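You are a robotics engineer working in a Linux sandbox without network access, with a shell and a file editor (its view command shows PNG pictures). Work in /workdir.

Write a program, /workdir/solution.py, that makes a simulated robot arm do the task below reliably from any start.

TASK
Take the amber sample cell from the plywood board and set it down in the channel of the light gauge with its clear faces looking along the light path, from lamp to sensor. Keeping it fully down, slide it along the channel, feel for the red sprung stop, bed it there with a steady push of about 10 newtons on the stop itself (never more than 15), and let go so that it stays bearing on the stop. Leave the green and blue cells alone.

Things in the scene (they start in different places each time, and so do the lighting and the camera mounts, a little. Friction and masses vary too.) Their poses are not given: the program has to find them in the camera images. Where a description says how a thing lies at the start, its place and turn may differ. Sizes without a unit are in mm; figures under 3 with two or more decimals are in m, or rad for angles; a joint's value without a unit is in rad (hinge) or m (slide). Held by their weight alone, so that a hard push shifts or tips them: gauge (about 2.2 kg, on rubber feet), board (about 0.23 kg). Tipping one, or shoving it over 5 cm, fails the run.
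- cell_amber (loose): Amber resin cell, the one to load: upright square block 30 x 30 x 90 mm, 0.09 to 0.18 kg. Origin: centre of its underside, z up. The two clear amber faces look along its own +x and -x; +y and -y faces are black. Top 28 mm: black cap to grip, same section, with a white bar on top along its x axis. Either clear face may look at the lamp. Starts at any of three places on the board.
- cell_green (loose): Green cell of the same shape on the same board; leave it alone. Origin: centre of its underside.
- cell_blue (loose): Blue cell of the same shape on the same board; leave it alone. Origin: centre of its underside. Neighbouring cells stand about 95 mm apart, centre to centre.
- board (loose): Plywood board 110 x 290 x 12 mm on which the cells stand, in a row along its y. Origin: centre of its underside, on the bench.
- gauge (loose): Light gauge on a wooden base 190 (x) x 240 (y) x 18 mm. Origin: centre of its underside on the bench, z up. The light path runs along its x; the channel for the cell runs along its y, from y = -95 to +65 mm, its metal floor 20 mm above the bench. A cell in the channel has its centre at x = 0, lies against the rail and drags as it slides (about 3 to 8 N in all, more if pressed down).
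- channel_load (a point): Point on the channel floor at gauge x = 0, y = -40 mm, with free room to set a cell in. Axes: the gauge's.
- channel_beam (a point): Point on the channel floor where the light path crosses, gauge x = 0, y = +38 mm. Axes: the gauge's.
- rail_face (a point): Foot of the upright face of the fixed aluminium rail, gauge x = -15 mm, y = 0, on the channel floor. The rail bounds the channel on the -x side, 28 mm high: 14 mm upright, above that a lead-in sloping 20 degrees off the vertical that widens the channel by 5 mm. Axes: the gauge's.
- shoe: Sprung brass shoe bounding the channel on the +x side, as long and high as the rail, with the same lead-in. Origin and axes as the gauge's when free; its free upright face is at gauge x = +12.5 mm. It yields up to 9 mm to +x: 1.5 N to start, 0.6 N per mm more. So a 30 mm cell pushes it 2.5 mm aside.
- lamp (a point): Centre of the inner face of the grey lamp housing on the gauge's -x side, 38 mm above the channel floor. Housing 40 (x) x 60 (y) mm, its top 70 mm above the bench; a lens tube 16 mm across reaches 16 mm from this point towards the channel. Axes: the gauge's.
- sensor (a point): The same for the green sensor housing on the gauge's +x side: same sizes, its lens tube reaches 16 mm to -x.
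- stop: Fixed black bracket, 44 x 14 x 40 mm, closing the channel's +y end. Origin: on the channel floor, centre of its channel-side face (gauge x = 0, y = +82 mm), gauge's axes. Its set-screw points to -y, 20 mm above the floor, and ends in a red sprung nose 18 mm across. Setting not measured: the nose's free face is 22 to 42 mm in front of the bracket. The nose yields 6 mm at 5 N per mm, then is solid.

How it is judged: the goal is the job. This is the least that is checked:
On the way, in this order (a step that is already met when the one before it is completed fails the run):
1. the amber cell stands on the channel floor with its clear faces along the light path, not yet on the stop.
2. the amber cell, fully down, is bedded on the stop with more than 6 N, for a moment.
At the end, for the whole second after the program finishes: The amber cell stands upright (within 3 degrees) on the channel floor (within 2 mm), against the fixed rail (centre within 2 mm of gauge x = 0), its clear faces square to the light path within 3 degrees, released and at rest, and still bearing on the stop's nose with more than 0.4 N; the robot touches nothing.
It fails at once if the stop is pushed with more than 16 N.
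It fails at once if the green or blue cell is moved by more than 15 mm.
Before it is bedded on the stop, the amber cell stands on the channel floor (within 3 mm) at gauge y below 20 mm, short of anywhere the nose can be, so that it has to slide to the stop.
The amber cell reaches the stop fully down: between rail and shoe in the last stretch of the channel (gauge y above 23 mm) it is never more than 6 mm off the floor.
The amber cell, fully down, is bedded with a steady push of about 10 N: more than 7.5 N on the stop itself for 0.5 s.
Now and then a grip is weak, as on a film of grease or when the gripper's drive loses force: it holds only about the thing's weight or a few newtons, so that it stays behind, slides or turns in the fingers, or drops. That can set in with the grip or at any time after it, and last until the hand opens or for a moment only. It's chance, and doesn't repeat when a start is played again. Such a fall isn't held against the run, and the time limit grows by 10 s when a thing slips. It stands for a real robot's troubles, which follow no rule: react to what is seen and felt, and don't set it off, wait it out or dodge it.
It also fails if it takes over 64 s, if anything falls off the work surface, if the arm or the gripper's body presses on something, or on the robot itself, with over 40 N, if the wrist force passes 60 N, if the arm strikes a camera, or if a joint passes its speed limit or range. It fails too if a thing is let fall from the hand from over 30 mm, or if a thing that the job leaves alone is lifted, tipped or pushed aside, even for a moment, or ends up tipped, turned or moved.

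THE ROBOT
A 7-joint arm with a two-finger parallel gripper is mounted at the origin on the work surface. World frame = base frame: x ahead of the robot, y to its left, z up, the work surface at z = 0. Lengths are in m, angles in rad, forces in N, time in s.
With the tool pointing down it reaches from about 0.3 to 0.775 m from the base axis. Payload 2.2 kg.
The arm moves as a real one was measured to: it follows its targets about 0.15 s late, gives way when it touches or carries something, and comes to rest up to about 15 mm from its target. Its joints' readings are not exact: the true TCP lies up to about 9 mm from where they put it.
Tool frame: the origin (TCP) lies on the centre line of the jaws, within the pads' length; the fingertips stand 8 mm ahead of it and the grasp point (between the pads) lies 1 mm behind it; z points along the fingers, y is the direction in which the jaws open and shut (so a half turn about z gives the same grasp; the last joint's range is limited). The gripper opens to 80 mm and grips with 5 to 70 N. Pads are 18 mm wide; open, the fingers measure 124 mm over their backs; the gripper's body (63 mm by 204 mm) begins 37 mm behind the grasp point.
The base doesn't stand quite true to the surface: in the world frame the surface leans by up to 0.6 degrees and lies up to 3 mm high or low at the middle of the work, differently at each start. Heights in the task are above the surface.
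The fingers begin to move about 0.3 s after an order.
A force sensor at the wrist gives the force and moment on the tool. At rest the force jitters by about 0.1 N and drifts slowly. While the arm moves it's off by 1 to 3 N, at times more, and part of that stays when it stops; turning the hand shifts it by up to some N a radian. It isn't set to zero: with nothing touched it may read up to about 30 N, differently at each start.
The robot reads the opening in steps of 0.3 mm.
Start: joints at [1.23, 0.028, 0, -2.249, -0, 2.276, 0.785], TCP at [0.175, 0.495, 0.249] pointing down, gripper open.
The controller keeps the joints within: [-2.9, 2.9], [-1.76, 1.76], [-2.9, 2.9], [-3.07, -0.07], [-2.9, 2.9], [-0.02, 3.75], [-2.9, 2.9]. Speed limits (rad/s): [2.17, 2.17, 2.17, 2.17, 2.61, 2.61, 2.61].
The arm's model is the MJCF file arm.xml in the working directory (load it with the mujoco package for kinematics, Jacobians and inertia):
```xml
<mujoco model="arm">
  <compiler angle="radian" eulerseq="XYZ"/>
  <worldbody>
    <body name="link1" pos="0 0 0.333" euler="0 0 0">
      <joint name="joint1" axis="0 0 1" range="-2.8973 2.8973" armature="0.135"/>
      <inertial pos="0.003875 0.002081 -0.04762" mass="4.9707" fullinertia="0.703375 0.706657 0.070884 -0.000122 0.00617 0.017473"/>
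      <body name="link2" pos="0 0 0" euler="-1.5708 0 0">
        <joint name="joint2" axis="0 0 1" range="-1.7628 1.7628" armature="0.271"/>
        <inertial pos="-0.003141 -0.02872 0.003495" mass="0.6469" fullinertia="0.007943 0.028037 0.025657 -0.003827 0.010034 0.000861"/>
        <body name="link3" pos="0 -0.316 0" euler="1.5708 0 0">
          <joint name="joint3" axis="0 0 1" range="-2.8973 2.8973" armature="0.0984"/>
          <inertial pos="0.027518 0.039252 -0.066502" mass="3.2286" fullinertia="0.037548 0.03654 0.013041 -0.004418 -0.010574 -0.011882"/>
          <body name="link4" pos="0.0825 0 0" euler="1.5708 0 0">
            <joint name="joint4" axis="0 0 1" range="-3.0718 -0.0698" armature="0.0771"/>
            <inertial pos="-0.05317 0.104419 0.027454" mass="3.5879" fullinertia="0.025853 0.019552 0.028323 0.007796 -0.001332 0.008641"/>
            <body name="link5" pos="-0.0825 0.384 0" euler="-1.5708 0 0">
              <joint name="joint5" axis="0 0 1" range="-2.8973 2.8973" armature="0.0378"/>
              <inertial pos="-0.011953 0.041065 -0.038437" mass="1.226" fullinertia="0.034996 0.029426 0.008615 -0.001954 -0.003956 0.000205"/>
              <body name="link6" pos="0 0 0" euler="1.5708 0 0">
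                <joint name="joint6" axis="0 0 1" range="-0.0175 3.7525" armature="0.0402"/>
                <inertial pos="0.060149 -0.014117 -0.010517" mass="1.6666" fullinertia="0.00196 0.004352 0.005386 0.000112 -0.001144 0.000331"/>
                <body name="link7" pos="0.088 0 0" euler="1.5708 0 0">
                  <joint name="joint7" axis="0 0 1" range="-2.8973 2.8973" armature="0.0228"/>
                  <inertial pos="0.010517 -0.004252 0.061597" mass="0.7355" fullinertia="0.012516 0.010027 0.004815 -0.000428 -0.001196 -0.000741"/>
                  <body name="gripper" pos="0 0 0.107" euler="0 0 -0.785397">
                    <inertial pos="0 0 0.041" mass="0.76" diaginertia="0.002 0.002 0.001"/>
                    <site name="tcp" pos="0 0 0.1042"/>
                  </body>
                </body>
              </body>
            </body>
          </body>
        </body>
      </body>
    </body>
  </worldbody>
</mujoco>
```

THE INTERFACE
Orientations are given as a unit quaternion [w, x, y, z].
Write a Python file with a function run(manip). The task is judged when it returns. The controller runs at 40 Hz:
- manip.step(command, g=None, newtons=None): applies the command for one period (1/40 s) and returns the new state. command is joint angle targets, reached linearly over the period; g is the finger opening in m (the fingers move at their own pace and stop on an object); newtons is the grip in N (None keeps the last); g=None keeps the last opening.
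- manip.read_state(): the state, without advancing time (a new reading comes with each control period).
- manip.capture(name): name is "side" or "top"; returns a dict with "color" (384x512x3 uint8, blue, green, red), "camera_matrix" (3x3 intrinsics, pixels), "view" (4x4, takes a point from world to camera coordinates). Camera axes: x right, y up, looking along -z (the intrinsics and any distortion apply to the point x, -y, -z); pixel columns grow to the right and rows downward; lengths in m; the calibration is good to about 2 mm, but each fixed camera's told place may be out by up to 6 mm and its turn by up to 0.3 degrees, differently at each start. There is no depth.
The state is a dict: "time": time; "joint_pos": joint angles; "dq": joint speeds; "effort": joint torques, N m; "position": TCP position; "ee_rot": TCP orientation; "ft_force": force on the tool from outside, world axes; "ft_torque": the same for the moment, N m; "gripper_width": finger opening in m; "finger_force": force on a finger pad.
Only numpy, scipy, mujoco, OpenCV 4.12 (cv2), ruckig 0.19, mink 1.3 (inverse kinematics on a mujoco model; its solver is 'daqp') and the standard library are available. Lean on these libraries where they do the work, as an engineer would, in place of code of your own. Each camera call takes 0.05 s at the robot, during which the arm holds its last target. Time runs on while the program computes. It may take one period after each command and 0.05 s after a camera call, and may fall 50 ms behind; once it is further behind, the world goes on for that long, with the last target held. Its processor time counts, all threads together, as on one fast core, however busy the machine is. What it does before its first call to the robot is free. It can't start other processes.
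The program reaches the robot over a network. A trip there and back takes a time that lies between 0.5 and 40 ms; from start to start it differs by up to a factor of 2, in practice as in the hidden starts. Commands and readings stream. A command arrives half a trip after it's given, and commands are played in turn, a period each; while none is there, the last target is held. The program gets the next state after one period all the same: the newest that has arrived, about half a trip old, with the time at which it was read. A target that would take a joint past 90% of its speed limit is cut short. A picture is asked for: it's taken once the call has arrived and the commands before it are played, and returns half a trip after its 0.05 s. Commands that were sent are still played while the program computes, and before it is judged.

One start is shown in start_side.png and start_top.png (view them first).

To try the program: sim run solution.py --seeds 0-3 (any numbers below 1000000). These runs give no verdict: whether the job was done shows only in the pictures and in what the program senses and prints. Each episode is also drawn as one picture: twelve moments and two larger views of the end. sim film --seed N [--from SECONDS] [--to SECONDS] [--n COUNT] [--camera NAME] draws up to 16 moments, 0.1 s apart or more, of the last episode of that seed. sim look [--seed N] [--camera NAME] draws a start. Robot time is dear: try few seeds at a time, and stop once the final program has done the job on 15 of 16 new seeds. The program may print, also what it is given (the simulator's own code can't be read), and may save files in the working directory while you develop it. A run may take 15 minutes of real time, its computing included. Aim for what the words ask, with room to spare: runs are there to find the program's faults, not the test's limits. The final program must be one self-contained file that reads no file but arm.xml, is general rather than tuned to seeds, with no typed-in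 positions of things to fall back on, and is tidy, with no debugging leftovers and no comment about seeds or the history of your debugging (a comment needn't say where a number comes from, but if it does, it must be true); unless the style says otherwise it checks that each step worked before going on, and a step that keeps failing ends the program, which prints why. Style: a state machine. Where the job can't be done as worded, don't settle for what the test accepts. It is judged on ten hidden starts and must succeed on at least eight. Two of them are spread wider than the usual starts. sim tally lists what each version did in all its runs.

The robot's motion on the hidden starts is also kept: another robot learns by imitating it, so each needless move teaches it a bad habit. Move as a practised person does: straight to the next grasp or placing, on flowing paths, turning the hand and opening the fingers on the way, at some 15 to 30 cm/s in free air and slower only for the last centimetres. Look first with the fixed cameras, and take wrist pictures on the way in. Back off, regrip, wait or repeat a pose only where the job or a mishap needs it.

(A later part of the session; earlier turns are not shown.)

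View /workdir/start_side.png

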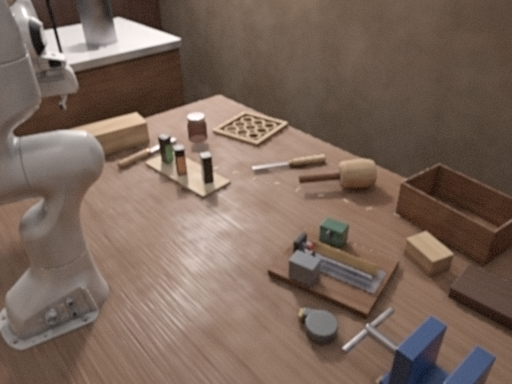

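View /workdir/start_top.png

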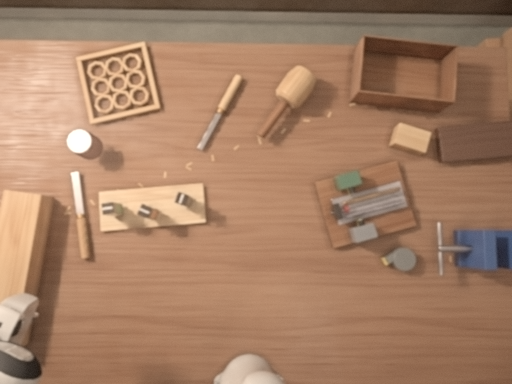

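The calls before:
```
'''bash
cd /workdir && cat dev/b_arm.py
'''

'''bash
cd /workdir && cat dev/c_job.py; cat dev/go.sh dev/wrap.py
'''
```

```text
# ---------------------------------------------------------------- motion

def periods(seconds):
    return range(round(seconds / DT))


class Stroke:
    """A jerk-limited shift and turn from rest to rest. Strokes that overlap in time add up to a flowing path."""

    def __init__(self, shift, turn=(0, 0, 0), speed=0.3, start=0.0):
        self.change, self.start = np.r_[shift, turn], start
        length = max(np.linalg.norm(shift), 0.22 * np.linalg.norm(turn), MM)
        request, self.profile = ruckig.InputParameter(1), ruckig.Trajectory(1)
        request.current_position, request.target_position = [0.0], [1.0]
        request.max_velocity, request.max_acceleration, request.max_jerk = [speed / length], [0.9 / length], [5 / length]
        ruckig.Ruckig(1).calculate(request, self.profile)

    @property
    def end(self):
        return self.start + self.profile.duration

    def share(self, time):
        return self.profile.at_time(min(max(time - self.start, 0), self.profile.duration))[0][0]

    def at(self, time):
        return self.change * self.share(time)


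class Arm:
    """Tracks poses closely on a soft arm with sticky joints, by leading its joint targets.

    Gains, friction and delay are round figures that match the arm's logged torques.
    """
    JOINT_STIFFNESS, FLANGE_STIFFNESS = np.diag([40, 30, 50, 25, 35, 25, 10]), np.diag([750] * 3 + [15] * 3)
    JOINT_DAMPING, FLANGE_DAMPING = np.diag([4, 6, 5, 5, 3, 2, 1]), np.diag([37] * 3 + [2] * 3)
    FRICTION = np.array([0.8, 1.3, 0.7, 0.9, 0.7, 0.9, 0.45])
    DELAY = 3.3  # periods from a command to the reading that shows it
    TOP_SPEED = 1.8
    EASY_RANGE = np.array([[-2.7, -1.5, -2.7, -2.9, -2.7, 0.8, -2.65], [2.7, 1.5, 2.7, -1.0, 2.7, 3.6, 2.65]])
    FLANGE, FORCE_SENSOR = -0.1042 * UP, -0.2 * UP  # in the tool frame

    def __init__(self, manip):
        self.model = mujoco.MjModel.from_xml_path("arm.xml")
        self.data = mujoco.MjData(self.model)
        self.solver = mink.Configuration(self.model)
        self.reach = mink.FrameTask("tcp", "site", position_cost=1.0, orientation_cost=0.3)
        self.elbow = mink.PostureTask(self.model, cost=[0, 0, 0.01, 0, 0, 0, 0])
        self.elbow.set_target(np.zeros(7))
        self.limits = [mink.ConfigurationLimit(self.model, min_distance_from_limits=0.08)]
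        self.manip = manip
        self.wrenches = []
        self.receive(manip.read_state())
        self.plan = np.tile(self.state["joint_pos"], (6, 1))  # planned joint readings, newest first
        self.offsets = np.zeros(7)                            # true joint angles less their readings
        self.trim = self.free_trim = np.zeros(7)              # integral torque, now and when last in free air
        self.opening = None
        self.tare()

    def receive(self, state):
        self.state = state
        self.wrenches.append(np.r_[state["ft_force"], state["ft_torque"]])

    def pose(self, joints):
        self.data.qpos[:] = joints
        mujoco.mj_kinematics(self.model, self.data)
        return self.data.site_xpos[0].copy(), self.data.site_xmat[0].reshape(3, 3).copy()

    def planned(self):
        return self.pose(self.plan[0] + self.offsets)

    def planned_velocity(self):
        return (self.pose(self.plan[0])[0] - self.pose(self.plan[1])[0]) / DT

    def actual(self):
        return self.pose(self.state["joint_pos"] + self.offsets)

    def jacobian(self, tool_point):
        position, rotation = self.actual()
        mujoco.mj_comPos(self.model, self.data)
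        jacobian = np.zeros((6, 7))
        mujoco.mj_jac(self.model, self.data, jacobian[:3], jacobian[3:], position + rotation @ tool_point,
                      self.model.site_bodyid[0])
        return jacobian

    def solve_from(self, joints, position, rotation):
        self.solver.update(joints + self.offsets)
        self.reach.set_target(mink.SE3.from_rotation_and_translation(mink.SO3.from_matrix(rotation), position))
        for _ in range(2):
            velocity = mink.solve_ik(self.solver, [self.reach, self.elbow], DT, "daqp", 1e-6, limits=self.limits)
            self.solver.integrate_inplace(velocity, DT)
        return self.solver.q - self.offsets

    def solve(self, position, rotation):
        joints = self.solve_from(self.plan[0], position, rotation)
        if abs(joints - self.plan[0]).max() > 0.3 or np.linalg.norm(self.reach.compute_error(self.solver)) > 0.02:
            raise Failure("the arm can't reach where it has to go")
        return joints

    def rehearse(self, joints, poses):
        """The joints after passing through the poses, or None if the arm can't do so with ease."""
        for position, rotation in poses:
            start, turned = self.pose(joints + self.offsets)
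            turn = rotvec(rotation @ turned.T)
            for share in np.linspace(0.1, 1, 10):
                joints = self.solve_from(joints, start + share * (position - start), rot(share * turn) @ turned)
                self.pose(joints)
                low, high = self.EASY_RANGE
                if (joints < low).any() or (joints > high).any() or self.data.body("link6").xpos[2] < 0.1:
                    return None
        return joints

    def lag(self):
        """How far each joint is behind its plan."""
        whole, part = divmod(self.DELAY, 1)
        return [1 - part, part] @ self.plan[int(whole):int(whole) + 2] - self.state["joint_pos"]

    def drive(self, joints, contact_torque=None):
        lag = self.lag()
        self.plan = np.vstack([joints, self.plan[:-1]])
        speed = (self.plan[0] - self.plan[1]) / DT
        acceleration = np.clip((speed - (self.plan[1] - self.plan[2]) / DT) / DT, -4, 4)
        jacobian = self.jacobian(self.FLANGE)
        stiffness = self.JOINT_STIFFNESS + jacobian.T @ self.FLANGE_STIFFNESS @ jacobian
        damping = self.JOINT_DAMPING + jacobian.T @ self.FLANGE_DAMPING @ jacobian
        inertial = np.zeros(7)
        mujoco.mj_fwdPosition(self.model, self.data)
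        mujoco.mj_mulM(self.model, self.data, inertial, acceleration)
        gained = 2.0 * DT * stiffness @ np.clip(lag, -0.01, 0.01)
        if contact_torque is None:
            torque = self.trim = self.free_trim = self.free_trim + gained
        else:
            self.trim = self.trim + gained
            torque = self.trim + contact_torque
        friction = 0.8 * self.FRICTION * np.tanh(speed / 0.01 + lag / 0.003)
        lead = np.linalg.solve(stiffness, torque + inertial + damping @ speed + friction)
        self.receive(self.manip.step(joints + lead, self.opening, GRIP_FORCE))

    def hold(self):
        self.drive(self.plan[0])

    def relax(self):
        """Stop pushing: plan to stay where the arm is."""
        self.plan[:] = self.state["joint_pos"]

    def follow(self, *strokes):
        """Play the sum of the strokes, slower if a joint needs it, yielding the time left after each period."""
        position, rotation = self.planned()
        time, end = 0.0, max(stroke.end for stroke in strokes)
        while time < end:
            change = sum(stroke.at(time + DT) for stroke in strokes)
            stride = self.solve(position + change[:3], rot(change[3:]) @ rotation) - self.plan[0]
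            excess = max(1, abs(stride).max() / (self.TOP_SPEED * DT))
            self.drive(self.plan[0] + stride / excess)
            time += DT / excess
            yield end - time

    def move(self, *strokes):
        for _ in self.follow(*strokes):
            pass

    def stroke_to(self, position, rotation, speed=0.3):
        start, turned = self.planned()
        return Stroke(position - start, rotvec(rotation @ turned.T), speed)

    def swing(self, joints):
        """Go to a posture on a straight line in joint space."""
        start, change = self.plan[0], joints - self.plan[0]
        stroke = Stroke(np.zeros(3), max(1.8 * abs(change[:4]).max(), abs(change).max()) * UP)
        for time in np.arange(DT, stroke.end + DT, DT):
            self.drive(start + stroke.share(time) * change)

    def brake(self):
        stride = self.plan[0] - self.plan[1]
        for share in np.linspace(0.9, 0, 10):
            self.drive(self.plan[0] + share * stride)

    def give_way(self, tool_point):
        """Move the plan of a point of the tool to where that point is; returns how far it was behind."""
        jacobian = self.jacobian(tool_point)
        behind = jacobian[:3] @ self.lag()
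        jacobian[:, 2] = 0
        self.plan -= np.linalg.pinv(jacobian)[:, :3] @ behind
        return behind

    def press(self, tool_point, velocity, force, rotation):
        """One period at a velocity, exerting a force at a point of the tool."""
        self.drive(self.solve(self.planned()[0] + velocity * DT, rotation), force @ self.jacobian(tool_point)[:3])

    def look(self, camera):
        view = View(camera, self.manip.capture(camera))
        self.receive(self.manip.read_state())
        self.plan[:] = self.plan[0]
        return view

    def tare(self):
        self.zero = np.mean(self.wrenches[-2:], 0)

    def settle_and_tare(self):
        for _ in periods(0.2):
            self.hold()
        self.tare()

    def force(self, count=1):
        """The force that the hand exerts, averaged over the last readings."""
        return (self.zero - np.mean(self.wrenches[-count:], 0))[:3]

    def moment(self, tool_point):
        """The moment that the hand exerts about a point of the tool."""
        force, moment = np.split(self.zero - np.mean(self.wrenches[-3:], 0), 2)
        return moment - np.cross(self.actual()[1] @ (tool_point - self.FORCE_SENSOR), force)


def arc(start, goal, turn, obstacles):
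    """Strokes that take a point up, over obstacles (x, y, radius, top) and down, overlapping as far as is safe."""
    level = (goal - start) * [1, 1, 0]

    def needed(points):
        near = np.linalg.norm(points[:, None, :2] - obstacles[:, :2], axis=2) < obstacles[:, 2]
        return np.where(near, obstacles[:, 3], 0).max(1)

    across = Stroke(level, turn)
    times = np.linspace(0, across.end, 40)
    track = start + np.array([across.at(time)[:3] for time in times])
    heights = needed(track)
    apex = max(heights.max() + 5 * MM, start[2], goal[2])
    rise, fall = Stroke((apex - start[2]) * UP), Stroke((goal[2] - apex) * UP)
    across.start = min(0.25, rise.end / 2)
    while any(start[2] + rise.at(across.start + t)[2] < z for t, z in zip(times, heights) if z):
        across.start += 0.05
    fall.start = max(across.end + 0.1 - fall.end, 0)
    while any(apex + fall.at(across.start + t)[2] < z for t, z in zip(times, heights) if z):
        fall.start += 0.05
    return rise, across, fall
```

```text
# ---------------------------------------------------------------- the job

class Job:
    """The state machine: each state does one step, checks it and returns the next state.

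    survey > reach > grasp > carry > aim > lower > slide > bed > release > confirm
    After a mishap: put_back, leave_rim, regrip, search, pick_up, put_on_bench.
    """
    TRIES = 5

    def __init__(self, manip):
        self.arm = Arm(manip)
        self.home = self.arm.plan[0].copy()
        self.effort = np.zeros(3)  # the force asked of the arm in contact, in the gauge's axes
        self.drags = []            # the force along the channel, sampled while the cell slides
        self.on_stop = False       # the stop has been felt
        self.askew = False         # the cell may sit crooked in the fingers

    def run(self):
        state, visits = self.survey, Counter()
        while state:
            visits[state.__name__] += 1
            if visits[state.__name__] > self.TRIES:
                raise Failure(f"no headway after {self.TRIES} tries of the step '{state.__name__}'")
            state = state()

    # ---- sensing and acting, shared by the states

    def tool_point(self, point):
        position, rotation = self.arm.pose(self.arm.state["joint_pos"] + self.estimate["joints"])
        return position + rotation @ point

    def gauge_point(self, point):
        return self.estimate.place("gauge") + self.axes @ point

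    def foot(self):
        """The middle of the held cell's underside, from the channel floor's origin in the gauge's axes."""
        return (self.tool_point(self.estimate["foot"]) - self.gauge_point(FLOOR * UP)) @ self.axes

    def hand_empty(self):
        return self.arm.state["gripper_width"] < 24 * MM

    def grip_firm(self, slack=2 * MM):
        state = self.arm.state
        return state["finger_force"] > GRIP_FORCE / 2 and abs(state["gripper_width"] - 2 * CELL_HALF) < slack

    def close(self, wait, slack=2 * MM):
        """Shut the fingers, passing each period with wait(); True once they hold the cell firmly."""
        self.arm.opening, firm = 0.0, 0
        for _ in periods(1.2):
            wait()
            firm = firm + 1 if self.grip_firm(slack) else 0
            if firm == 2 or self.hand_empty():
                break
        return self.grip_firm(slack)

    def let_go(self, opening):
        self.arm.relax()
        self.arm.opening = opening
        for _ in periods(1.5):
            self.arm.hold()
            if self.arm.state["gripper_width"] > opening - 2 * MM:
                return
        raise Failure("the fingers don't open")

    def locate_gauge(self, from_top, from_side):
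        self.estimate.locate("gauge", 35 * MM, (self.first_top, self.first_side), (from_top, from_side))
        self.gauge_yaw = (from_top[2] + from_side[2]) / 2
        self.axes = yawed(self.gauge_yaw)

    def sight_wrist(self):
        def disc():
            joints = self.arm.state["joint_pos"] + self.estimate["joints"]
            position, rotation = self.arm.pose([*joints[:6], np.pi / 4])
            return position + rotation @ DISC_CENTRE, rotation @ rot(DISC_TILT * Y)

        top = self.arm.look("top")
        pixel = find_disc(top, *disc())
        if pixel is None:
            print("The wrist isn't seen: going by the joint readings.")
            return
        self.estimate.sight(top, lambda: disc()[0], pixel)
        self.arm.offsets = self.estimate["joints"]

    def feel(self, velocity=(0, 0, 0), force=(None, None, None)):
        """One period in contact. Each gauge axis keeps the force given for it or else its velocity.

        Returns where the cell's foot is and the force that the hand exerts.
        """
        foot = self.estimate["foot"]
        behind, felt = self.arm.give_way(foot) @ self.axes, self.arm.force() @ self.axes
        for axis, wanted in enumerate(force):
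            self.effort[axis] += 800 * behind[axis] if wanted is None else 3 * DT * np.clip(wanted - felt[axis], -8, 8)
        self.effort = np.clip(self.effort, felt - 7, felt + 7)
        self.arm.press(foot, self.axes @ velocity, self.axes @ self.effort, self.hand)
        return self.foot(), self.arm.force() @ self.axes

    def obstacles(self):
        """Rows of x, y, radius and height that a carried cell's foot has to keep out of."""
        cells = [[x, y, 55 * MM, BOARD_TOP + CELL_HEIGHT + 15 * MM] for x, y, _ in self.others]
        parts = [[*self.gauge_point(part)[:2], 65 * MM, HOUSING_TOP + 20 * MM]
                 for part in (SENSOR_CENTRE, SENSOR_CENTRE * [-1, 1, 1], 89 * MM * Y)]
        return np.array(cells + parts + [[*self.estimate["gauge"], 0.17, FLOOR + RAIL_HEIGHT + 8 * MM]])

    def hand_clear(self, position, rotation):
        """Whether the open hand at this pose keeps off the bench, the gauge and the other cells."""
        points = position + HAND @ rotation.T
        local = (points - self.estimate.place("gauge")) @ self.axes
        hits = [((local > solid.min((0, 1)) - 2 * MM) & (local < solid.max((0, 1)) + 2 * MM)).all(1)
                for solid in GAUGE_BASE + GAUGE_PARTS]
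        hits += [(np.linalg.norm(points[:, :2] - cell[:2], axis=1) < 30 * MM) & (local[:, 2] < 112 * MM)
                 for cell in self.others]
        return not np.any(hits) and local[:, 2].min() > 0

    # ---- the job's steps

    def survey(self):
        """Find the gauge and the cells, and tell which cell is the amber one."""
        top, side = self.first_top, self.first_side = self.arm.look("top"), self.arm.look("side")
        gauge, side_gauge = find_gauge(top, side)
        cells = np.array([fit_standing(top, cap, BOARD_TOP) for cap in spot_row(top, gauge)])
        cells = cells[np.argsort(-np.linalg.norm(cells[:, :2] - side.centre[:2], axis=1))]
        side_cells = fit_row(side, cells, (side_gauge - gauge)[:2])
        votes = colour_votes(top, cells) + colour_votes(side, side_cells)
        amber, *others = max(itertools.permutations(range(3)), key=lambda order: votes[order, range(3)].sum())

        self.estimate = estimate = Estimate((gauge[:2] + cells[1, :2]) / 2)
        self.locate_gauge(gauge, side_gauge)
        estimate.locate("cell", 80 * MM, (top, side), (cells[amber], side_cells[amber]))
        self.arm.offsets = estimate["joints"]
        self.cell_yaw, self.support = cells[amber, 2], BOARD_TOP
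        self.first_cell = placed(CELL, estimate.place("cell") + BOARD_TOP * UP, yawed(self.cell_yaw))
        self.others = cells[others] + [*(estimate["cell"] - cells[amber, :2]), 0]
        return self.reach

    def reach(self):
        """Come over the cell with the jaws facing its black sides, so that a pad will push it along the channel."""
        arm, estimate = self.arm, self.estimate

        def turning(yaws):
            bearings = [np.arctan2(*estimate[name][::-1]) for name in ("cell", "gauge")]
            last_joint = np.subtract(bearings, yaws) + np.pi / 4
            turns = np.diff([arm.plan[0, 0] - arm.plan[0, 6] + np.pi / 4, *yaws])
            return (turns ** 2).sum() + 100 * (abs(last_joint) > 2.6).sum()

        halves = np.pi * np.arange(-2, 3)
        grasp_yaw, self.load_yaw = min(itertools.product(self.cell_yaw + halves, self.gauge_yaw + halves), key=turning)
        self.hand = pointing_down(grasp_yaw)
        arm.opening = self.opening = opening_beside(self.others, estimate.place("cell"), self.hand)
        position, rotation = arm.planned()
        shift = estimate.place("cell") + (max(self.support, BOARD_TOP) + CELL_HEIGHT + 32 * MM) * UP - position
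        across, down = Stroke(shift * [1, 1, 0.6], rotvec(self.hand @ rotation.T)), Stroke(shift * [0, 0, 0.4])
        down.start = max(across.end + 0.1 - down.end, 0)
        arm.move(across, down)
        self.sight_wrist()
        return self.grasp

    def grasp(self):
        """Come down around the cap and grip it."""
        arm, estimate = self.arm, self.estimate
        arm.tare()
        position, rotation = arm.planned()
        shift = estimate.place("cell") + (self.support + GRIP_HEIGHT) * UP - position
        for left in arm.follow(Stroke(shift * [1, 1, 0], rotvec(self.hand @ rotation.T)), Stroke(shift * UP, speed=0.1)):
            if arm.force()[2] < -10:
                print("A finger met something on the way down.")
                return self.search
            if left < 0.2:
                arm.opening = 0.0  # ordered early, as the fingers start late
        if not self.close(arm.hold):
            print("The grip didn't take.")
            if self.hand_empty():
                return self.search
            self.let_go(self.opening)
            return self.grasp

        def off_its_place():
            return ((self.tool_point(estimate["foot"]) - estimate.place("cell") - self.support * UP) @ self.hand)[::2]

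        estimate.restart("foot", GRIP_HEIGHT * UP, LOOSE_IN_HAND)
        estimate.observe(off_its_place, 0.7 * MM)
        if (abs(self.foot()) < np.array([8, 80, 8]) * MM).all():  # it was dropped into the channel
            self.hand = self.axes @ pointing_down(0 if self.hand[:, 0] @ self.axes[:, 0] > 0 else np.pi)
            return self.lower
        return self.carry

    def carry(self):
        """Take the cell in one arc to just above the channel."""
        arm = self.arm
        position, rotation = arm.planned()
        start, hand = position + rotation @ self.estimate["foot"], pointing_down(self.load_yaw)
        goal = self.gauge_point(LOADING_PLACE + (RAIL_HEIGHT + 18 * MM) * UP)
        for _ in arm.follow(*arc(start, goal, rotvec(hand @ rotation.T), self.obstacles())):
            still_rising = np.linalg.norm((arm.planned()[0] - position)[:2]) < 5 * MM
            if self.hand_empty() or still_rising and not self.grip_firm():
                print("The grip gave way.")
                arm.brake()
                return self.search if self.hand_empty() else self.put_back
        self.hand, self.drags, self.on_stop = hand, [], False
        return self.aim

    def aim(self):
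        """See where the cell really hangs and centre it over the channel."""
        arm, estimate = self.arm, self.estimate
        self.sight_wrist()
        side = arm.look("side")
        expected = self.tool_point(estimate["foot"])
        seen = fit_held(side, expected, arm.actual()[1] @ pointing_down(0), self.first_side)
        if np.linalg.norm(side.project(seen) - estimate.corrected(side).project(expected)) > 3.5:
            print("The cell has shifted in the fingers.")
            estimate.restart("foot", estimate["foot"], LOOSE_IN_HAND)
            self.askew = True
        estimate.sight(side, lambda: self.tool_point(estimate["foot"]), side.project(seen))
        arm.offsets = estimate["joints"]
        arm.tare()
        position, rotation = arm.planned()
        shift = self.gauge_point(LOADING_PLACE) - self.hand @ estimate["foot"] - position
        across = Stroke(shift * [1, 1, 0], rotvec(self.hand @ rotation.T))
        for _ in arm.follow(across, Stroke(shift * UP, speed=0.04, start=max(across.end - 0.3, 0))):
            if self.foot()[2] < RAIL_HEIGHT + 5 * MM or arm.force()[2] < -8:
                break
        return self.lower

    def lower(self):
        """Press the cell down between rail and shoe, yielding sideways, until it stands on the floor."""
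        at, speed, heights = self.foot(), max(-self.arm.planned_velocity()[2], 0), deque(maxlen=4)
        self.effort = np.zeros(3)
        for _ in periods(6):
            speed = min(speed + 0.3 * DT, np.interp(at[2], [3 * MM, 10 * MM], [0.018, 0.04]))
            at, felt = self.feel(-speed * UP, (0 if at[2] < 24 * MM else None, None, None))
            heights.append(at[2])
            if self.hand_empty():
                print("The cell has left the hand.")
                return self.search
            seated = abs(at[2]) < 6 * MM
            if np.ptp(heights) < 0.3 * MM and -felt[2] > (9 if seated else 16) or at[2] < -26 * MM:
                if at[2] > 22 * MM:
                    return self.leave_rim
                if self.askew or not (seated and self.grip_firm()):
                    return self.regrip
                return self.bed if self.on_stop else self.slide
        raise Failure("the channel's floor isn't felt")

    def slide(self):
        """Slide along the floor, learning the drag, until the force rises above it."""
        at, speed = self.foot(), 0.0
        floor, self.effort[1] = at[2], LEAST_DRAG
        for _ in periods(10):
            speed = min(speed + 0.15 * DT, np.interp(at[1], [-2 * MM, NOSE_ZONE[0]], [0.05, 0.014]))
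            before = at[1]
            at, felt = self.feel(speed * Y, (0, None, -DOWN_FORCE))
            if not self.grip_firm() or abs(at[2] - floor) > 4 * MM:
                return self.regrip
            if at[1] - before > 0.008 * DT:
                self.drags.append(felt[1])
            if at[1] > NOSE_ZONE[0] and len(self.drags) > 12:
                if (self.arm.force(3) @ self.axes)[1] > self.drag() + TOUCH_FORCE:
                    self.on_stop = True
                    return self.bed
            if felt[1] > 18:
                raise Failure("the cell jams in the channel")
            if at[1] > NOSE_ZONE[1]:
                break
        raise Failure("the stop isn't felt")

    def drag(self):
        """The drag over the last stretch of free sliding, the force sensor's drift included."""
        return np.median(self.drags[-28:-4])

    def bed(self):
        """Push with the drag plus the bedding force, and hold that steady."""
        floor, drag, wanted, steady = self.foot()[2], CRAWL_FRICTION * self.drag(), BED_FORCE, 0.0
        travel = []  # along the channel, less what the springs account for
        for _ in periods(6):
            at, felt = self.feel(force=(0, drag + wanted, -DOWN_FORCE))
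            if not self.grip_firm() or abs(at[2] - floor) > 4 * MM:
                return self.regrip
            push = felt[1] - drag
            travel.append(at[1] - push / NOSE_AND_GRIP_STIFFNESS)
            if travel[-1] - travel[0] > 6 * MM and push < 2 * TOUCH_FORCE:
                print("That was a tight spot, not the stop.")
                self.on_stop = False
                return self.slide
            if travel[-1] - travel[0] > 30 * MM:
                raise Failure("the gauge slides away before the cell is bedded")
            creeping = len(travel) > 20 and travel[-1] - travel[-7] > 0.8 * MM
            if creeping and push > 0.85 * BED_FORCE and wanted == BED_FORCE:
                print("The gauge creeps on the bench: easing a little, while friction keeps the nose compressed.")
                wanted = push - 1.5
                self.effort[1] -= 3
            steady = steady + DT if abs(push - wanted) < 1.2 else 0.0
            if steady > 0.9:
                print(f"Bedded with {push:.1f} N on top of {drag:.1f} N of drag.")
                return self.release
        raise Failure("the push on the stop doesn't steady")

    def release(self):
        """Ease off, so that the channel's friction keeps the nose compressed, then open and rise."""
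        arm = self.arm
        for _ in periods(4):
            self.rest, felt = self.feel(force=(0, 0.5, -1.5))
            if felt[1] < 2.5:
                arm.opening = WIDE
            if arm.opening and arm.state["gripper_width"] > 2 * CELL_HALF + 3 * MM:
                break
        else:
            raise Failure("the cell can't be let go")
        arm.move(Stroke(70 * MM * UP))
        return self.confirm

    def confirm(self):
        """See that the cell has stayed where it was let go."""
        side = self.estimate.corrected(self.arm.look("side"))
        if not cell_shows(side, self.first_side, self.gauge_point(self.rest + FLOOR * UP), self.axes):
            raise Failure("the cell isn't seen standing at the stop")
        print("Done: the cell stands at the stop.")

    # ---- recoveries

    def set_down(self, goal, opening):
        """Lower the held cell until it stands at `goal`, and let go."""
        arm = self.arm
        height = min(self.tool_point(self.estimate["foot"])[2] - goal[2], 26 * MM)
        arm.move(arm.stroke_to(goal + height * UP - self.hand @ self.estimate["foot"], self.hand, 0.15))
        arm.settle_and_tare()
        self.effort = np.zeros(3)
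        for _ in periods((height + 8 * MM) / 0.025):
            if self.hand_empty() or self.feel(-0.025 * UP)[1][2] < -4:
                break
        self.let_go(opening)

    def put_back(self):
        """Return a weakly held cell to where it stood."""
        self.set_down(self.estimate.place("cell") + self.support * UP, self.opening)
        return self.grasp

    def leave_rim(self):
        """The cell stands on top of the rail or the shoe: the moment tells which. Step in from it."""
        print("The cell met the channel's rim.")
        arm, foot = self.arm, self.estimate["foot"]
        outward = np.sign(arm.moment(foot) @ self.axes[:, 1])
        arm.relax()
        arm.move(Stroke(3 * MM * UP), Stroke(-4 * MM * outward * self.axes[:, 0], start=0.15))
        return self.lower

    def regrip(self):
        """The cell has slipped but stands in the channel: take hold of its cap afresh."""
        print("Taking a fresh grip in the channel.")
        arm = self.arm
        self.let_go(WIDE)
        arm.move(arm.stroke_to(self.gauge_point([0, self.foot()[1], FLOOR + GRIP_HEIGHT]), self.hand))
        arm.settle_and_tare()
        self.estimate.restart("foot", GRIP_HEIGHT * UP, LOOSE_IN_HAND)
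        self.effort, self.askew = np.zeros(3), False
        if self.close(lambda: self.feel(force=(None, 0, None))):
            return self.lower
        return self.search if self.hand_empty() else self.regrip

    def search(self):
        """Swing back to the start, where the pictures differ from the first ones only by the cell, and find it."""
        arm, estimate = self.arm, self.estimate
        position, rotation = arm.planned()
        arm.opening = min(max(arm.opening, 39 * MM), WIDE)
        back = -40 * MM * rotation[:, 2]
        arm.move(Stroke(back), Stroke(overhead(position + back) - position - back, start=0.3))
        arm.swing(self.home)
        top, side = arm.look("top"), arm.look("side")
        self.locate_gauge(*find_gauge(top, side))
        views = [estimate.corrected(top), estimate.corrected(side)]
        bares = [painted_out(estimate.corrected(view), self.first_cell) for view in (self.first_top, self.first_side)]
        foot, rotation = self.fallen = find_lost_cell(views, bares, position)
        self.askew = rotation[2, 2] < np.cos(0.07)
        if rotation[2, 2] < np.cos(0.25):
            print("The cell has tipped.")
            return self.pick_up
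        cap = foot + GRIP_HEIGHT * rotation[:, 2]
        self.support = cap[2] - GRIP_HEIGHT - estimate.on_bench(cap)[2]
        *place, self.cell_yaw = fit_standing(views[0], [*cap[:2], np.arctan2(*rotation[1::-1, 0])], cap[2] - GRIP_HEIGHT)
        height = self.support + GRIP_HEIGHT
        seen = [view.at_height(true.project(np.r_[place, cap[2]]), height) for view, true in zip((top, side), views)]
        estimate.locate("cell", height, (top, side), seen)
        return self.reach

    def holds(self):
        """Yield clear ways to take the tipped cell, best first, as TCP, hand rotation and what the hold is good for.

        A hold along the cell can "load" it at once, a slanting one can "stand" it up, and one square to it
        can only "lay" it where there is more room.
        """
        foot, rotation = self.fallen
        grips = [*itertools.product((0, 25, -25, 45, -45, 65, -65), (GRIP_HEIGHT, 60 * MM)),
                 *itertools.product((90, -90), np.array([70, 45, 20]) * MM)]
        options = []
        for quarter, (lean, height), roll, lift in itertools.product(range(4), grips, (0, 0.25, -0.25, 0.6, -0.6), (0, 6 * MM)):
            hand = rotation @ yawed(quarter * np.pi / 2 + roll) @ rot(np.radians(lean) * Y) @ pointing_down(0)
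            position, slant = foot + height * rotation[:, 2], np.arccos(np.clip(-hand[2, 2], -1, 1))
            position[2] = max(position[2], self.estimate.on_bench(position)[2] + 19 * MM) + lift
            usual = lean == roll == quarter % 2 == 0 and height == GRIP_HEIGHT
            use = "load" if usual else "lay" if abs(lean) == 90 else "stand"
            cost = slant ** 2 + np.radians(lean) ** 2 + 2 * abs(roll) + 10 * (3 * lift - height) - usual
            if slant < 1.0:
                options.append((cost, position, hand, use))
        for _, position, hand, use in sorted(options, key=lambda option: option[0]):
            if all(self.hand_clear(position - back * hand[:, 2], hand) for back in (0, 30 * MM, 60 * MM)):
                yield position, hand, use

    def berth(self, joints, position, hand, use):
        """A place for the cell's foot on bare bench and a hand rotation to put it there from this hold, or None."""
        foot, rotation = self.fallen
        in_hand, options = (foot - position) @ hand * [1, 0, 1], []
        axis = rotation[:, 2] @ hand
        level = pointing_down(0) @ rot(np.arctan2(axis[0], -axis[2]) * (use == "stand") * Y)
        spots = bare_spots(self.estimate.corrected(self.first_top))
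        for spot in sorted(spots, key=lambda spot: abs(spot[1]) - 2 * spot[0])[:2]:
            for yaw in np.arange(8) * np.pi / 4:
                turned = yawed(yaw) @ level
                towards_cap = turned @ axis
                place = self.estimate.on_bench(spot) + (use == "lay") * (CELL_HALF * UP - 20 * MM * towards_cap)
                end = place - turned @ in_hand
                if (use == "stand" or abs(towards_cap[0]) < 0.5) and self.hand_clear(end, turned):
                    stops = overhead(end), end, overhead(end - 40 * MM * turned[:, 2])
                    last = self.arm.rehearse(joints, [(stop, turned) for stop in stops])
                    if last is not None:
                        options.append((np.linalg.norm(last - joints) + np.linalg.norm(last - self.home), place, turned))
        return min(options, key=lambda option: option[0])[1:] if options else None

    def choose_hold(self):
        """The best hold that the arm can both take and make use of: TCP, hand rotation and berth, if it needs one."""
        arm = self.arm
        for position, hand, use in self.holds():
            near = position - 60 * MM * hand[:, 2]
            joints = arm.rehearse(arm.plan[0], [(stop, hand) for stop in (overhead(near), position, overhead(position))])
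            if joints is None:
                continue
            if use == "load":
                over_channel = overhead(self.gauge_point(LOADING_PLACE)), pointing_down(self.gauge_yaw)
                if arm.rehearse(joints, [over_channel]) is not None:
                    return position, hand, None
            elif berth := self.berth(joints, position, hand, use):
                return position, hand, berth
        raise Failure("the cell lies where the hand can't take it")

    def pick_up(self):
        """Take hold of the tipped cell."""
        arm = self.arm
        position, self.hand, self.destination = self.choose_hold()
        near = position - 60 * MM * self.hand[:, 2]
        over = arm.stroke_to(overhead(near), self.hand)
        arm.opening = WIDE
        arm.move(over, Stroke(near - overhead(near), start=over.end - 0.4))
        arm.settle_and_tare()
        for _ in arm.follow(arm.stroke_to(position, self.hand, 0.06)):
            if np.linalg.norm(arm.force()) > 10:
                arm.move(Stroke(-8 * MM * self.hand[:, 2]))
                break
        if not self.close(arm.hold, 13 * MM):
            print("The grip didn't take.")
            self.let_go(WIDE)
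            return self.search
        position, rotation = arm.actual()
        self.estimate.restart("foot", (self.fallen[0] - position) @ rotation * [1, 0, 1], LOOSE_IN_HAND)
        self.load_yaw = self.gauge_yaw
        return self.put_on_bench if self.destination else self.carry

    def put_on_bench(self):
        """Turn the picked-up cell and put it down where it can be taken with a better hold."""
        arm = self.arm
        position, rotation = arm.planned()
        place, self.hand = self.destination
        rise = Stroke(overhead(position) - position)
        across = Stroke(overhead(place - self.hand @ self.estimate["foot"]) - overhead(position),
                        rotvec(self.hand @ rotation.T), start=rise.end - 0.3)
        for _ in arm.follow(rise, across):
            if self.hand_empty():
                print("The grip gave way.")
                arm.brake()
                return self.search
        self.set_down(place, WIDE)
        return self.search


def overhead(point):
    """The place above a point where the hand and a cell in it pass over everything."""
    return np.array([*point[:2], 0.21])


def opening_beside(others, place, hand):
    """A finger opening that shares the spare room evenly between the cell and its neighbours."""
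    outline = grid(*[np.linspace(-CELL_HALF, CELL_HALF, 7)] * 2, 0).reshape(-1, 3)
    near = abs((np.vstack([outline @ yawed(yaw).T + [x, y, 0] for x, y, yaw in others]) - place) @ hand)
    spare = near[near[:, 0] < 17 * MM, 1].min(initial=1) - CELL_HALF - FINGER_THICKNESS
    return float(np.clip(2 * CELL_HALF + spare, 39 * MM, WIDE))


def run(manip):
    cv2.setNumThreads(1)
    try:
        Job(manip).run()
    except Failure as reason:
        print(f"Stopped: {reason}.")
cd /workdir; cat dev/a_vision.py dev/b_arm.py dev/c_job.py > solution.py; cat solution.py dev/wrap.py $2 > dev/logged.py
sim run dev/logged.py --seeds $1 > /tmp/o.txt; grep -v -e '^    id ' -e 'printed:' /tmp/o.txt | sed 's/peaks (.*): //'
python3 - <<'P'
import re,os
for s,h in re.findall(r'^seed (\d+):(?:(?!^seed).)*?id (\w{6})$',open('/tmp/o.txt').read(),re.S|re.M): os.rename(f'data/r_{h}.pkl',f'data/r{s}.pkl')
P


import pickle as _pk, hashlib as _hl, sys as _sys, traceback as _tb
np.set_printoptions(precision=2,suppress=True,linewidth=160)
_run=run;_J=[];_init=Job.__init__
def _i(self,m): _J.append(self);_init(self,m)
Job.__init__=_i
def _tag():
    f=_sys._getframe()
    while f.f_back and f.f_back.f_code.co_qualname!='Job.run': f=f.f_back
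    return f.f_code.co_name
class _M:
    def __init__(s,m): s.m=m;s.L=[];s.S=[]
    def read_state(s): return s.m.read_state()
    def step(s,c,g=None,newtons=None):
        tag=_tag()
        if '_fault' in globals(): g,newtons=_fault(s,tag,g,newtons)
        r=s.m.step(c,g,newtons);j=_J[-1];a=j.arm;old=a.state;a.state=r
        s.L.append(dict(r,cmd=c,g=g,tag=tag,lag=a.lag(),err=a.jacobian(.07*UP)@a.lag(),trim=a.trim.copy(),foot=j.foot(),felt=a.force()@j.axes,eff=np.array(getattr(j,'effort',np.zeros(3))),axes=j.axes));a.state=old
        return r
    def capture(s,n):
        r=s.m.capture(n);s.S.append((n,r,s.m.read_state(),_tag(),len(s.L)));return r
def run(manip):
    m=_M(manip)
    try:_run(m)
    except Exception:print(_tb.format_exc())
    finally:
        h=_hl.md5(m.S[0][1]['view'].tobytes()).hexdigest()[:6];print('id',h)
        try:m.capture('side')
        except BaseException:pass
        print(' '.join('%s@%.1f%s'%(k,g[-1]['time'],(g[-1]['foot']*1e3).round(1).tolist() if k in('lower','slide') else '') for k,g in((k,list(g)) for k,g in itertools.groupby(m.L,lambda l:l['tag']))))
        e=getattr(_J[-1],'estimate',None)
        _pk.dump((m.L,m.S,e and {k:e[k] for k in e.parts}),open('data/r_%s.pkl'%h,'wb'))
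```

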